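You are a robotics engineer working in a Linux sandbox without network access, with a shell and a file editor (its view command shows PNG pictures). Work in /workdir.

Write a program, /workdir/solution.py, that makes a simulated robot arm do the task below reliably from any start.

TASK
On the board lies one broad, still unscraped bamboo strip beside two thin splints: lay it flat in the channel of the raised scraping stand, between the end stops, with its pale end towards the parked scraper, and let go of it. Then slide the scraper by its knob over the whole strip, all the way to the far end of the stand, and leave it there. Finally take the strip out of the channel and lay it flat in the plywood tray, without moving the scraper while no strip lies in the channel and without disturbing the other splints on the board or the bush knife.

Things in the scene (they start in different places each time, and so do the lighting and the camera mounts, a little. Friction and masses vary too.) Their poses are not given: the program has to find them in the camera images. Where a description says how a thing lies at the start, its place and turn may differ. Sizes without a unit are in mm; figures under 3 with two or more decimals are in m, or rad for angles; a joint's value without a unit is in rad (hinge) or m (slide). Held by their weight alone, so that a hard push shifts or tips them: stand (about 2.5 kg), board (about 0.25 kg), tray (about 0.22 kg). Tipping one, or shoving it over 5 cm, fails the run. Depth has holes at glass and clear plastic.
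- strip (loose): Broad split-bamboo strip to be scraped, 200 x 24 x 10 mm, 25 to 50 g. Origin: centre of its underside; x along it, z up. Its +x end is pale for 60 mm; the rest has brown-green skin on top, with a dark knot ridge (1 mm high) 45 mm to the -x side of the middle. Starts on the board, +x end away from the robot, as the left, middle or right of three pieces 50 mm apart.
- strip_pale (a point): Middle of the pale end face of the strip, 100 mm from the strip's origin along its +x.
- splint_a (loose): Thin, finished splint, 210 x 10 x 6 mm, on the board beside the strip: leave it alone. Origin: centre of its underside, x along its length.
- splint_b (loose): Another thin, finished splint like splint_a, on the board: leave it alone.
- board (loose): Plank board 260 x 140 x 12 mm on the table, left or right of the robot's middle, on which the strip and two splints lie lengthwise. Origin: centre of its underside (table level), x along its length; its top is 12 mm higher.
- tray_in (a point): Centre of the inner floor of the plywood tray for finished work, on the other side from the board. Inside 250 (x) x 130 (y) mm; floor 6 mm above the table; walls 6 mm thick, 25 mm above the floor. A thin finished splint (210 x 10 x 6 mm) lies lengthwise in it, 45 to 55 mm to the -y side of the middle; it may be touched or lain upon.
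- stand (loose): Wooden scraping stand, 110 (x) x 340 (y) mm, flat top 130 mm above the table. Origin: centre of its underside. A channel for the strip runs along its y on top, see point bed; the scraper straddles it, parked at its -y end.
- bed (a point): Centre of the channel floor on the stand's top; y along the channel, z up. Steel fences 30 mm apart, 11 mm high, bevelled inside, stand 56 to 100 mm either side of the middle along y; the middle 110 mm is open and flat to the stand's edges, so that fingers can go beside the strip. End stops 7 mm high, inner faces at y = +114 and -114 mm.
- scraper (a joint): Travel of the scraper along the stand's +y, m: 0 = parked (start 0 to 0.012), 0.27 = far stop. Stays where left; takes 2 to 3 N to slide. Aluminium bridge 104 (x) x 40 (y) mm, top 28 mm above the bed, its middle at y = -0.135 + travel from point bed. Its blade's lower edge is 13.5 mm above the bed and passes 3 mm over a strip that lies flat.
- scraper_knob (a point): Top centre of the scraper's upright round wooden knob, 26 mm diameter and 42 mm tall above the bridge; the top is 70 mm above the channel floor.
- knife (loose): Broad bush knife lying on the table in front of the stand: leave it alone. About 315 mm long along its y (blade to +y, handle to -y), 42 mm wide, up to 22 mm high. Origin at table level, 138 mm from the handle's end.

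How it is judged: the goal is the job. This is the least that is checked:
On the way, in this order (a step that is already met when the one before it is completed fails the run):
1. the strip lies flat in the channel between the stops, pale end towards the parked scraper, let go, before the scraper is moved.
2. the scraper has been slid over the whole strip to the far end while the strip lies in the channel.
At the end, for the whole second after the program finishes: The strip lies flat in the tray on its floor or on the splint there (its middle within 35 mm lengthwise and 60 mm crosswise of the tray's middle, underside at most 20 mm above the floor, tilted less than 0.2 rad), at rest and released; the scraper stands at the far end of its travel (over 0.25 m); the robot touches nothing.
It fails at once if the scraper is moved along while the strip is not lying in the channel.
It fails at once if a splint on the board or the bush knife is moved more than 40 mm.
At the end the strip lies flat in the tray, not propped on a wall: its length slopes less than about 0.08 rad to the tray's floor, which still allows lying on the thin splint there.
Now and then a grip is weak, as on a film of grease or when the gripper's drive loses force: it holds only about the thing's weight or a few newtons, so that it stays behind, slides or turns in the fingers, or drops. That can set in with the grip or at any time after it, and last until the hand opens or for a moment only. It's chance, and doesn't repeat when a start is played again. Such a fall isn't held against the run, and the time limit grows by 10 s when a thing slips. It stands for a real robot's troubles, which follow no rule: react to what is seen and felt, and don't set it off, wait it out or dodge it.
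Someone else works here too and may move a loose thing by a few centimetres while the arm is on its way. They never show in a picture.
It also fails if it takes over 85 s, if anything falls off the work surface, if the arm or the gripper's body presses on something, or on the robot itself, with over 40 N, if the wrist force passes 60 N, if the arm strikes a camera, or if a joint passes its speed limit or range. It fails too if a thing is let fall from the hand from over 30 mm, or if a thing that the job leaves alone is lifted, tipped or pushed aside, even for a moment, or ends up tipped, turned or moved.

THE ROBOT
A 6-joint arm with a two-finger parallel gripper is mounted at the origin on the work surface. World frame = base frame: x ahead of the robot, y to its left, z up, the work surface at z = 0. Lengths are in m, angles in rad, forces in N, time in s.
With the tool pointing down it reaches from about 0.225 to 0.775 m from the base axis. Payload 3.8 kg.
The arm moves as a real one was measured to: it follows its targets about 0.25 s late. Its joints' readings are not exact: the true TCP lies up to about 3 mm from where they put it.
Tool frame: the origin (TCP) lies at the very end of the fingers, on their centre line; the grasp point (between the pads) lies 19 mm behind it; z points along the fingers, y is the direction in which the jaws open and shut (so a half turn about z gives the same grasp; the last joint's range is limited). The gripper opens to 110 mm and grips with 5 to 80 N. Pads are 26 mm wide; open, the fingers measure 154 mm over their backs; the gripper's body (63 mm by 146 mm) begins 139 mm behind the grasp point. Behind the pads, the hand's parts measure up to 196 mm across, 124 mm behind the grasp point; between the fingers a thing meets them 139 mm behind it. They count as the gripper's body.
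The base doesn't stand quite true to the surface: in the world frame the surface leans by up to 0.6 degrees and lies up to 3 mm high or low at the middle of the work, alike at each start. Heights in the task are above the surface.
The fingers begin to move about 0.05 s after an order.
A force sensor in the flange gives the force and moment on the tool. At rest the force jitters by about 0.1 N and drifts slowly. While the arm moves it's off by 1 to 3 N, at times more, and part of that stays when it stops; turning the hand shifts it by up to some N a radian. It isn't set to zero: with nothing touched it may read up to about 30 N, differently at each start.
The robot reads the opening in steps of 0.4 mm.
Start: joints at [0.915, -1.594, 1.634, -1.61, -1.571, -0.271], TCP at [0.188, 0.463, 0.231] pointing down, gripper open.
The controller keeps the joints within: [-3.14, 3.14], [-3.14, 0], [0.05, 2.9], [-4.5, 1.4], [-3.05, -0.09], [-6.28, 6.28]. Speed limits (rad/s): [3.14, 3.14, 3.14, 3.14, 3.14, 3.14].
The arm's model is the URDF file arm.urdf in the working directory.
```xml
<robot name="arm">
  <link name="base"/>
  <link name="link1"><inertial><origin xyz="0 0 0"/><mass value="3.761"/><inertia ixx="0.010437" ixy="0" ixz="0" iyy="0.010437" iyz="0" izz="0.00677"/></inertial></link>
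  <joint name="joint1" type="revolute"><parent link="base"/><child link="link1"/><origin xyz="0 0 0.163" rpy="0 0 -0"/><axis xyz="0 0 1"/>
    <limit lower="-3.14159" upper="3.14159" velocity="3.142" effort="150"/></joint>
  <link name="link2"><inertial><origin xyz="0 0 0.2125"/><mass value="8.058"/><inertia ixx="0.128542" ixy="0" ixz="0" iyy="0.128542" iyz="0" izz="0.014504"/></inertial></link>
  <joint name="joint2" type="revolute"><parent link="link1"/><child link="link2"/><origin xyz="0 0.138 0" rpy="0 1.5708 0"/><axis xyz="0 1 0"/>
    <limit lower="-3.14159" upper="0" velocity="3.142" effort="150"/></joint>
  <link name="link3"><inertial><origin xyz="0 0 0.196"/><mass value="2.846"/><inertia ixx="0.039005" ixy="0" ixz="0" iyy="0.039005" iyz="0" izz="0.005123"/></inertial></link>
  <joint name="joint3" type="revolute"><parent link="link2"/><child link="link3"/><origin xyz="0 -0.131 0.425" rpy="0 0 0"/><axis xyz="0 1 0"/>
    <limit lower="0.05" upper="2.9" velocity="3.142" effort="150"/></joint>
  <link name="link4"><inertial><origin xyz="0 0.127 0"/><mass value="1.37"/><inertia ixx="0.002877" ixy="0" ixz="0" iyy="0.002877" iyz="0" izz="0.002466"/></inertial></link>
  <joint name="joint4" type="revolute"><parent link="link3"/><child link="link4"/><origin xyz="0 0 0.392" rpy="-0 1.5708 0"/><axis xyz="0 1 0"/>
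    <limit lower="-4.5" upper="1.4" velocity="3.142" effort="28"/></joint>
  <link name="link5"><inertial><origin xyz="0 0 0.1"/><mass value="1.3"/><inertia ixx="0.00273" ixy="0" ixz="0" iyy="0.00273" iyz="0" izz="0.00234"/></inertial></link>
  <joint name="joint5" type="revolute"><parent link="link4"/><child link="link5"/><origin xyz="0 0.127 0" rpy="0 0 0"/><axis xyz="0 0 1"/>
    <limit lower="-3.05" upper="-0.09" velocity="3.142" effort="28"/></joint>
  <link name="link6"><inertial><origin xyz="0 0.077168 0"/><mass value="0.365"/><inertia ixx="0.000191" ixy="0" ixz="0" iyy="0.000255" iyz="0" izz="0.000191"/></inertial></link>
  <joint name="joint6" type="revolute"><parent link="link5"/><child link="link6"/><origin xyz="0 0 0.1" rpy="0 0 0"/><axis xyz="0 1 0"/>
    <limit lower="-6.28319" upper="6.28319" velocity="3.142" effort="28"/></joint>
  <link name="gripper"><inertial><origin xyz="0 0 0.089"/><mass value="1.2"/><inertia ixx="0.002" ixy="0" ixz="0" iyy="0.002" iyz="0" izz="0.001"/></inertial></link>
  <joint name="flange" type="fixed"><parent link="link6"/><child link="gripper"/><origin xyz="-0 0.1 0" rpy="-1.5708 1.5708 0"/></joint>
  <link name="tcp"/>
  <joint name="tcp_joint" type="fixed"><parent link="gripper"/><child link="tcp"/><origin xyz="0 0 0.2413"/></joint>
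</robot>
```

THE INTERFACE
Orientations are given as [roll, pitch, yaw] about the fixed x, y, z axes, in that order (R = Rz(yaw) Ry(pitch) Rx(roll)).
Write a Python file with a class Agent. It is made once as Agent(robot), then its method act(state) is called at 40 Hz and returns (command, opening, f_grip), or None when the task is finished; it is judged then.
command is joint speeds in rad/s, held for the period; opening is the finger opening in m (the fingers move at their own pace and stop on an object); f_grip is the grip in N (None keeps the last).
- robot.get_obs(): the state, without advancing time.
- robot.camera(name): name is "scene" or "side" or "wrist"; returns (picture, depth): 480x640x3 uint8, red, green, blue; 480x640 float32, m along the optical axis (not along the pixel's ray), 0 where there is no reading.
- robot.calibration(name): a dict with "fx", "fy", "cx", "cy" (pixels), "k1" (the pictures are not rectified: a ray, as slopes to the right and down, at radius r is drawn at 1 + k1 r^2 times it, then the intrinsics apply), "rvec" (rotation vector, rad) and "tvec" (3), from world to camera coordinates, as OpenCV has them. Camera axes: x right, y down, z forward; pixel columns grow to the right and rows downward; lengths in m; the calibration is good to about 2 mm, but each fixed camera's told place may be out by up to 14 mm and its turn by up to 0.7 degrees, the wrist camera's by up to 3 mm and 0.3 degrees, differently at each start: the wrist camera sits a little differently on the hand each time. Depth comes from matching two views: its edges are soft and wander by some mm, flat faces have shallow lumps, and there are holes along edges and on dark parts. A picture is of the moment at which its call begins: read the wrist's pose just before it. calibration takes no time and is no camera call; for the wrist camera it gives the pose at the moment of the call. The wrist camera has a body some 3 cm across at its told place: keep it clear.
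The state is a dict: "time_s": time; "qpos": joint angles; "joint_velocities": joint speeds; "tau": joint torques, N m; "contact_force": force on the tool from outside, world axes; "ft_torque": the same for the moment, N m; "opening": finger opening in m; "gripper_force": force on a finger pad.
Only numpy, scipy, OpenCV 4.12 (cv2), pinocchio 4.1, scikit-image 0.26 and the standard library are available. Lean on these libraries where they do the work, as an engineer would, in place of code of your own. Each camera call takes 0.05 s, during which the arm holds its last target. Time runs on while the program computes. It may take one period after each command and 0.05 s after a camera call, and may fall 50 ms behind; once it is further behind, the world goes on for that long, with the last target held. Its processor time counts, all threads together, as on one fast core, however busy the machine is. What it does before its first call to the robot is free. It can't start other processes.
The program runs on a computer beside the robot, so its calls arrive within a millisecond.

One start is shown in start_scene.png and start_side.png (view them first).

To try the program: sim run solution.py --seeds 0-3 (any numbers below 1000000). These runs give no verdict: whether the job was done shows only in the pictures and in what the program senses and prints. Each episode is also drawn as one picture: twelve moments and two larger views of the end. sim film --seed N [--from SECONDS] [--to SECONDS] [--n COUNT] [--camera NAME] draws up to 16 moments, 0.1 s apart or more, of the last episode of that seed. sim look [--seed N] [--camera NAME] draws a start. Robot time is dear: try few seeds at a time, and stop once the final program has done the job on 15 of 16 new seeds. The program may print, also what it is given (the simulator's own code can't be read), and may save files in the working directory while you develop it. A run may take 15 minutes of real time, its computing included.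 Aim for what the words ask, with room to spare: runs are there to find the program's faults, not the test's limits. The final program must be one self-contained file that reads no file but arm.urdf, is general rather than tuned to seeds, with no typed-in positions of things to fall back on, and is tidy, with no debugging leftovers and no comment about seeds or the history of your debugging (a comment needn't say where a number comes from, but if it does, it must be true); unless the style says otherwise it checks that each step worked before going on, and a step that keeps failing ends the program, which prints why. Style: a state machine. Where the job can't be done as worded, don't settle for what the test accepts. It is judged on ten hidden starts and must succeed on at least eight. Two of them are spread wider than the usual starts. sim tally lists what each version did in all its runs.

View /workdir/start_scene.png

View /workdir/start_side.png

```bash
cd /workdir; ls -la; sim --help; sim run --help; sim film --help; nproc; python3 -V; cat arm.urdf | head -50
```

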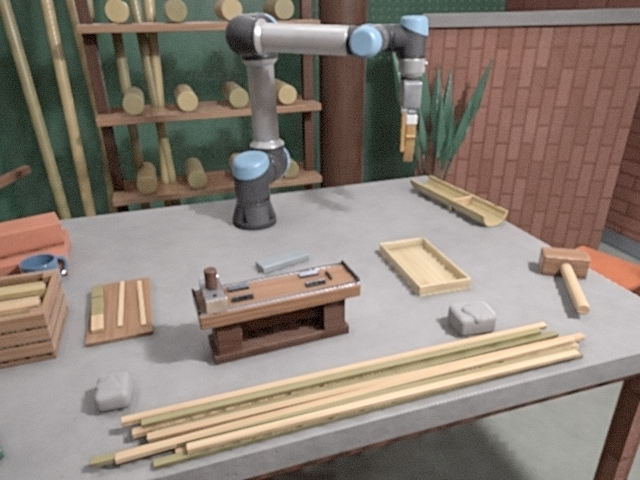

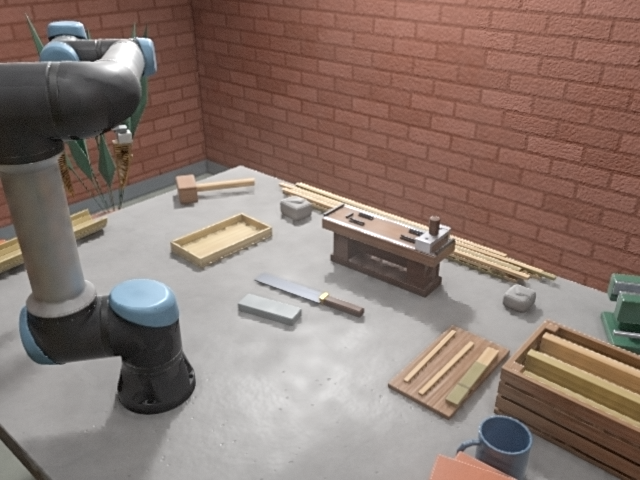

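```text
total 904
drwxr-xr-x  3 agent agent   4096 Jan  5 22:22 .
drwxr-xr-x 23 root  root    4096 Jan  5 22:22 ..
-rw-r--r--  1 agent agent   2853 Jan  1  1970 arm.urdf
drwxr-xr-x  2 agent agent   4096 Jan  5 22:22 pics
-rw-r--r--  1 agent agent 468698 Jan  1  1970 start_scene.png
-rw-r--r--  1 agent agent 435474 Jan  1  1970 start_side.png
usage: sim [-h] {run,look,film,tally} ...

positional arguments:
  {run,look,film,tally}

options:
  -h, --help            show this help message and exit
usage: sim run [-h] [--seeds SEEDS] [--film] program

positional arguments:
  program

options:
  -h, --help     show this help message and exit
  --seeds SEEDS
  --film
usage: sim film [-h] [--seed SEED] [--from START] [--to STOP] [--n N]
                [--camera CAMERA]

options:
  -h, --help       show this help message and exit
  --seed SEED
  --from START
  --to STOP
  --n N
  --camera CAMERA
4
Python 3.13.15
<robot name="arm">
  <link name="base"/>
  <link name="link1"><inertial><origin xyz="0 0 0"/><mass value="3.761"/><inertia ixx="0.010437" ixy="0" ixz="0" iyy="0.010437" iyz="0" izz="0.00677"/></inertial></link>
  <joint name="joint1" type="revolute"><parent link="base"/><child link="link1"/><origin xyz="0 0 0.163" rpy="0 0 -0"/><axis xyz="0 0 1"/>
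    <limit lower="-3.14159" upper="3.14159" velocity="3.142" effort="150"/></joint>
  <link name="link2"><inertial><origin xyz="0 0 0.2125"/><mass value="8.058"/><inertia ixx="0.128542" ixy="0" ixz="0" iyy="0.128542" iyz="0" izz="0.014504"/></inertial></link>
  <joint name="joint2" type="revolute"><parent link="link1"/><child link="link2"/><origin xyz="0 0.138 0" rpy="0 1.5708 0"/><axis xyz="0 1 0"/>
    <limit lower="-3.14159" upper="0" velocity="3.142" effort="150"/></joint>
  <link name="link3"><inertial><origin xyz="0 0 0.196"/><mass value="2.846"/><inertia ixx="0.039005" ixy="0" ixz="0" iyy="0.039005" iyz="0" izz="0.005123"/></inertial></link>
  <joint name="joint3" type="revolute"><parent link="link2"/><child link="link3"/><origin xyz="0 -0.131 0.425" rpy="0 0 0"/><axis xyz="0 1 0"/>
    <limit lower="0.05" upper="2.9" velocity="3.142" effort="150"/></joint>
  <link name="link4"><inertial><origin xyz="0 0.127 0"/><mass value="1.37"/><inertia ixx="0.002877" ixy="0" ixz="0" iyy="0.002877" iyz="0" izz="0.002466"/></inertial></link>
  <joint name="joint4" type="revolute"><parent link="link3"/><child link="link4"/><origin xyz="0 0 0.392" rpy="-0 1.5708 0"/><axis xyz="0 1 0"/>
    <limit lower="-4.5" upper="1.4" velocity="3.142" effort="28"/></joint>
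  <link name="link5"><inertial><origin xyz="0 0 0.1"/><mass value="1.3"/><inertia ixx="0.00273" ixy="0" ixz="0" iyy="0.00273" iyz="0" izz="0.00234"/></inertial></link>
  <joint name="joint5" type="revolute"><parent link="link4"/><child link="link5"/><origin xyz="0 0.127 0" rpy="0 0 0"/><axis xyz="0 0 1"/>
    <limit lower="-3.05" upper="-0.09" velocity="3.142" effort="28"/></joint>
  <link name="link6"><inertial><origin xyz="0 0.077168 0"/><mass value="0.365"/><inertia ixx="0.000191" ixy="0" ixz="0" iyy="0.000255" iyz="0" izz="0.000191"/></inertial></link>
  <joint name="joint6" type="revolute"><parent link="link5"/><child link="link6"/><origin xyz="0 0 0.1" rpy="0 0 0"/><axis xyz="0 1 0"/>
    <limit lower="-6.28319" upper="6.28319" velocity="3.142" effort="28"/></joint>
  <link name="gripper"><inertial><origin xyz="0 0 0.089"/><mass value="1.2"/><inertia ixx="0.002" ixy="0" ixz="0" iyy="0.002" iyz="0" izz="0.001"/></inertial></link>
  <joint name="flange" type="fixed"><parent link="link6"/><child link="gripper"/><origin xyz="-0 0.1 0" rpy="-1.5708 1.5708 0"/></joint>
  <link name="tcp"/>
  <joint name="tcp_joint" type="fixed"><parent link="gripper"/><child link="tcp"/><origin xyz="0 0 0.2413"/></joint>
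</robot>
```

```bash
cd /workdir; sim look --help; for s in 1 2 3 4 5 6 7 8; do sim look --seed $s --camera scene; done; ls pics
```

```text
usage: sim look [-h] [--seed SEED] [--camera CAMERA]

options:
  -h, --help       show this help message and exit
  --seed SEED
  --camera CAMERA
picture: /workdir/pics/look_1.png
picture: /workdir/pics/look_2.png
picture: /workdir/pics/look_3.png
picture: /workdir/pics/look_4.png
picture: /workdir/pics/look_5.png
picture: /workdir/pics/look_6.png
picture: /workdir/pics/look_7.png
picture: /workdir/pics/look_8.png
look_1.png
look_2.png
look_3.png
look_4.png
look_5.png
look_6.png
look_7.png
look_8.png
```

```bash
cd /workdir; cat > mont.py <<'E'
import sys,cv2,numpy as np
out,cols=sys.argv[1],int(sys.argv[2])
im=[cv2.imread(f) for f in sys.argv[3:]]
while len(im)%cols: im.append(np.zeros_like(im[0]))
cv2.imwrite(out,np.vstack([np.hstack(im[i:i+cols]) for i in range(0,len(im),cols)]))
E
python3 mont.py m.png 3 pics/look_*.png; sim look --seed 1 --camera wrist; python3 -c "import matplotlib; print(1)"
```

View /workdir/m.png

View /workdir/pics/look_1.png

```text
picture: /workdir/pics/look_9.png
Traceback (most recent call last):
  File "<string>", line 1, in <module>
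    import matplotlib; print(1)
    ^^^^^^^^^^^^^^^^^
ModuleNotFoundError: No module named 'matplotlib'
```

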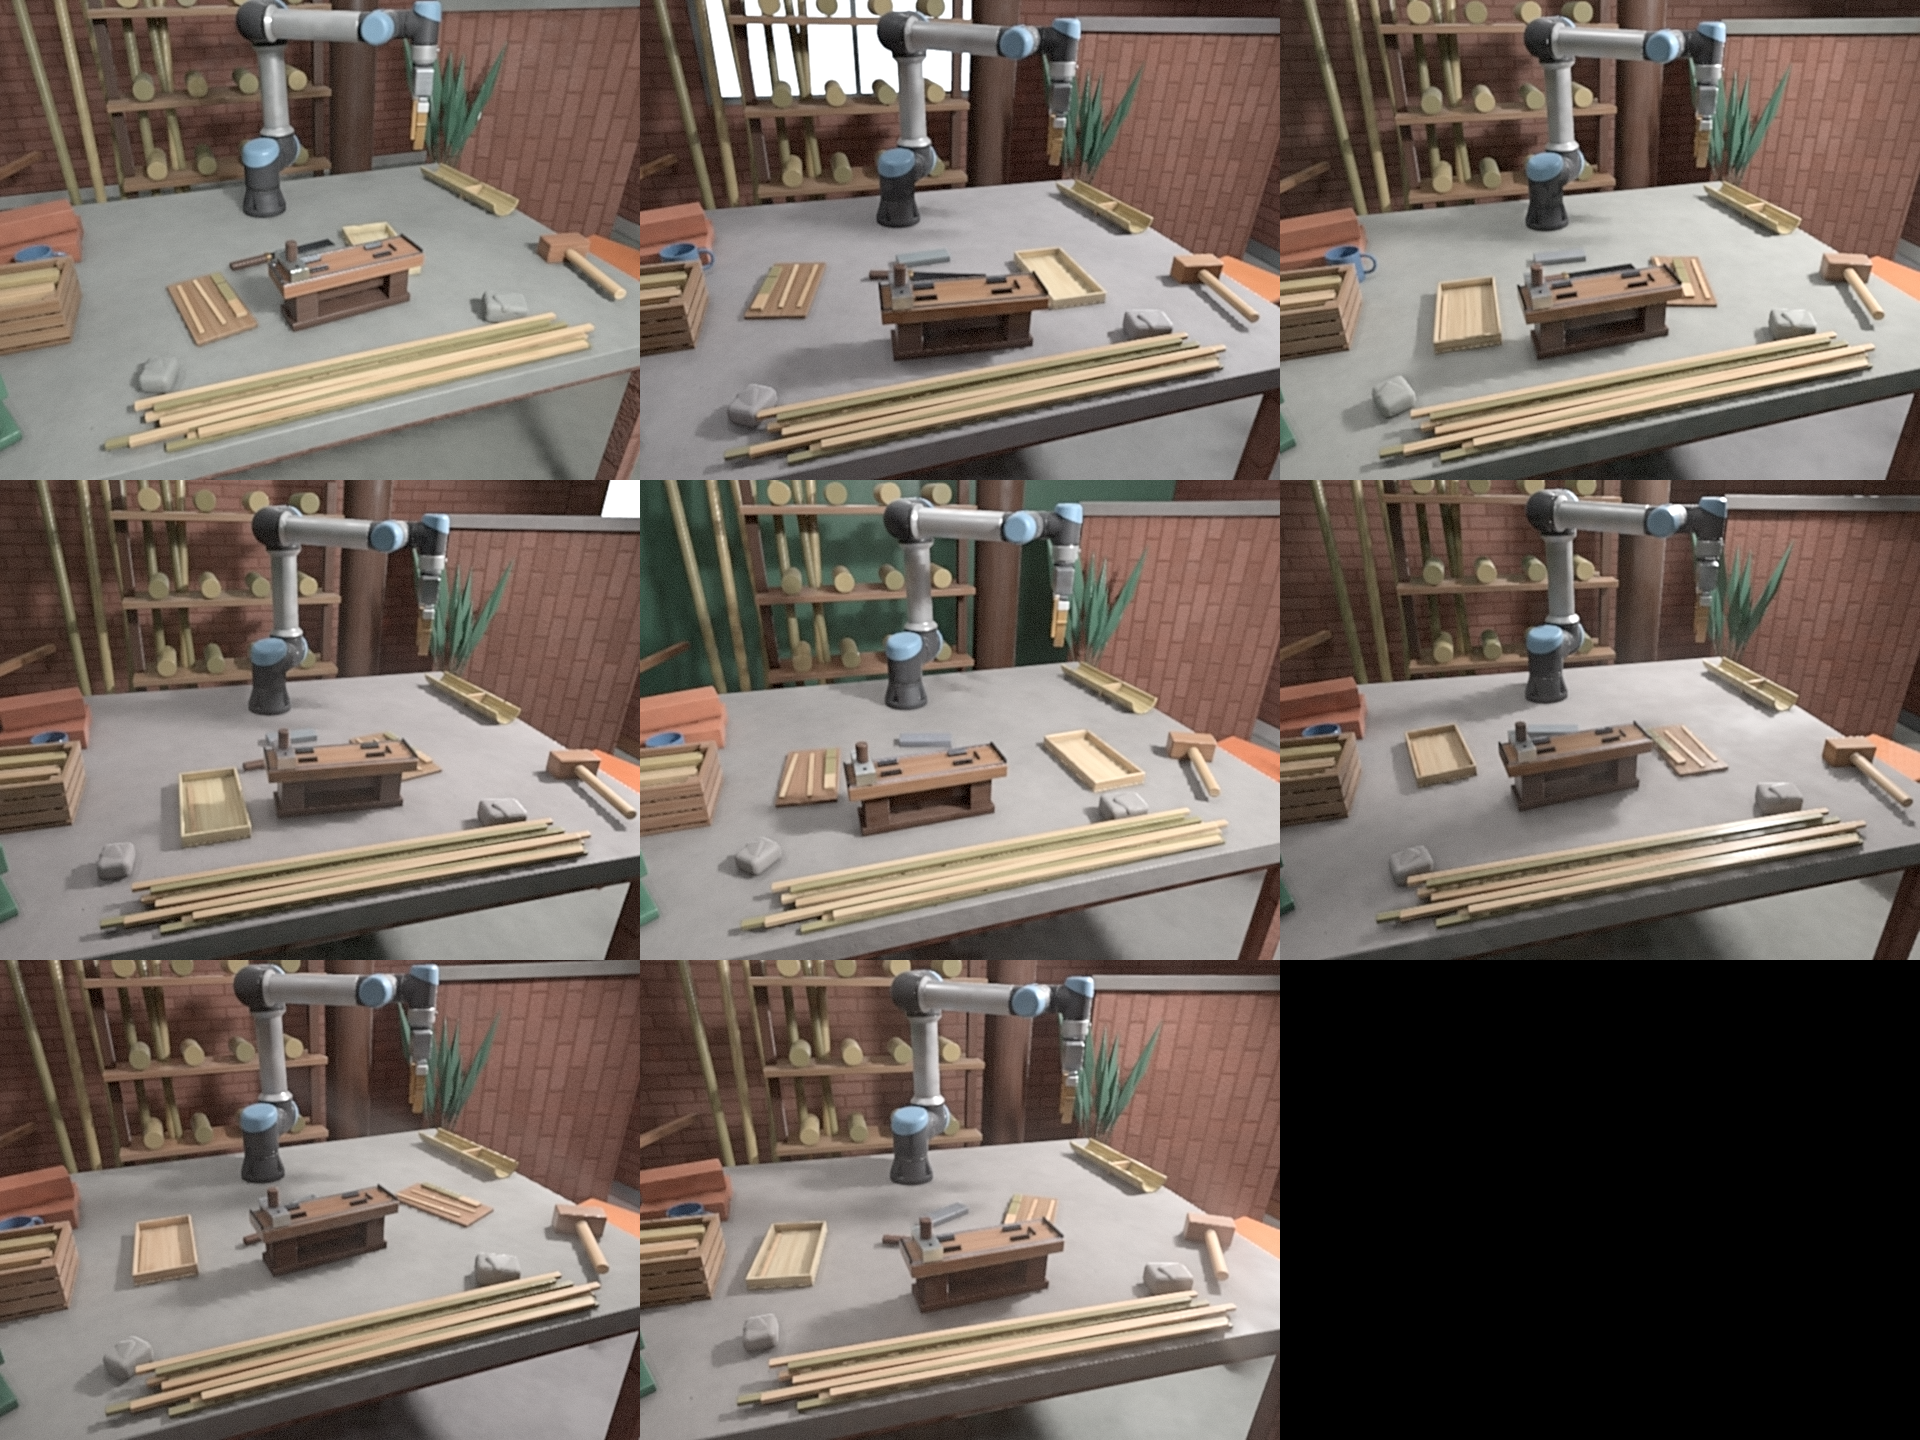

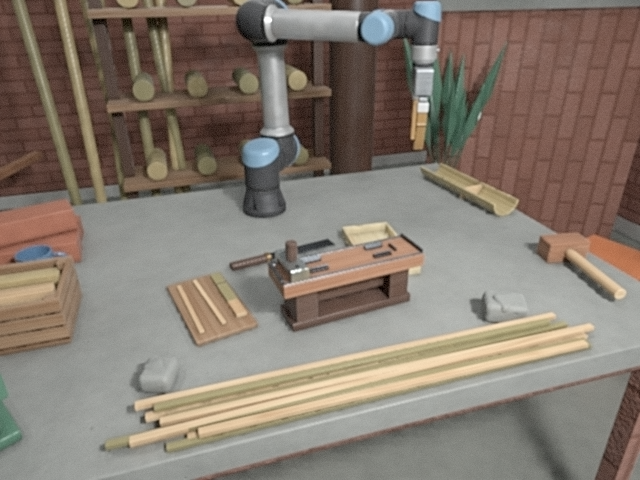

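```bash
cd /workdir; mkdir -p d; cat > probe.py <<'E'
import numpy as np, pickle, cv2, pinocchio as pin, time
np.set_printoptions(precision=4,suppress=True,linewidth=150)
class Agent:
    def __init__(s,robot):
        s.r=robot; s.m=pin.buildModelFromUrdf('arm.urdf'); s.d=s.m.createData(); s.f=s.m.getFrameId('tcp')
    def act(s,st):
        print(st)
        pin.framesForwardKinematics(s.m,s.d,np.array(st['qpos'])); T=s.d.oMf[s.f].homogeneous; print(T)
        out={}
        for n in ('scene','side','wrist'):
            c=s.r.calibration(n); out[n]=(c,)+tuple(s.r.camera(n)); print(n,c)
            C=np.eye(4); C[:3,:3]=cv2.Rodrigues(np.array(c['rvec']))[0]; C[:3,3]=c['tvec']; C=np.linalg.inv(C); print(C)
        print(np.linalg.inv(T)@C)
        pickle.dump(out,open('d/p0.pkl','wb'))
        return None
E
sim run probe.py --seeds 0; ls d pics
```

View /workdir/pics/look_9.png

```text
seed 0: ran (1.45 s)
  peaks (forces smoothed over 0.04 s; joint_speed as a share of its limit): {'wrist_N': 0.03, 'joint_speed': 0.0}
  printed:
    {'time_s': 0.0, 'qpos': array([ 0.9147, -1.5943,  1.6338, -1.6103, -1.5708, -0.2713]), 'joint_velocities': array([ 0.0011, -0.0006, -0.0021, -0.0005, -0.002 , -0.    ]), 'tau': array([  0.0181, -23.0841, -24.5815,  -2.8285,   0.0025,   0.0022]), 'contact_force': array([  9.1107,  17.6757, -29.6173]), 'ft_torque': array([ 0.782 , -0.0872,  0.1899]), 'gripper_force': 0.0, 'opening': 0.110366}
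    [[-0.3754 -0.9269 -0.      0.1877]
     [-0.9269  0.3754 -0.      0.4634]
     [ 0.      0.     -1.      0.2311]
     [ 0.      0.      0.      1.    ]]
    scene {'fx': 491.0723784152474, 'fy': 491.0723784152474, 'cx': 310.64746412677636, 'cy': 238.8676837222855, 'k1': 0.029160896001559067, 'rvec': array([ 1.6836,  1.2658, -0.795 ]), 'tvec': array([-0.1611, -0.0665,  1.715 ])}
    [[ 0.2818  0.4106 -0.8672  1.5599]
     [ 0.9594 -0.1143  0.2577 -0.295 ]
     [ 0.0067 -0.9046 -0.4261  0.6717]
     [ 0.      0.      0.      1.    ]]
    side {'fx': 600.259764520932, 'fy': 600.259764520932, 'cx': 316.11685385125276, 'cy': 240.32624156742634, 'k1': 0.043962913544532606, 'rvec': array([ 1.9131, -0.8567,  0.496 ]), 'tvec': array([-0.3051,  0.2934,  1.2319])}
    [[ 0.6725 -0.3556  0.6491 -0.4902]
     [-0.74   -0.3054  0.5993 -0.8744]
     [-0.0149 -0.8833 -0.4685  0.8318]
     [ 0.      0.      0.      1.    ]]
    wrist {'fx': 348.78349280805634, 'fy': 348.78349280805634, 'cx': 316.42037504680434, 'cy': 241.57675898746237, 'k1': -0.00032693870346323924, 'rvec': array([-2.8591,  0.5576,  0.0652]), 'tvec': array([0.0076, 0.4558, 0.5729])}
    [[ 0.9267 -0.3657 -0.0866  0.2092]
     [-0.3758 -0.9018 -0.2133  0.5361]
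     [-0.0001  0.2302 -0.9731  0.4526]
     [ 0.      0.      0.      1.    ]]
    [[ 0.0004  0.9731  0.2302 -0.0754]
     [-1.      0.0004  0.0002  0.0073]
     [ 0.0001 -0.2302  0.9731 -0.2215]
     [ 0.      0.      0.      1.    ]]
1 run
d:
p0.pkl

pics:
look_1.png
look_2.png
look_3.png
look_4.png
look_5.png
look_6.png
look_7.png
look_8.png
look_9.png
```

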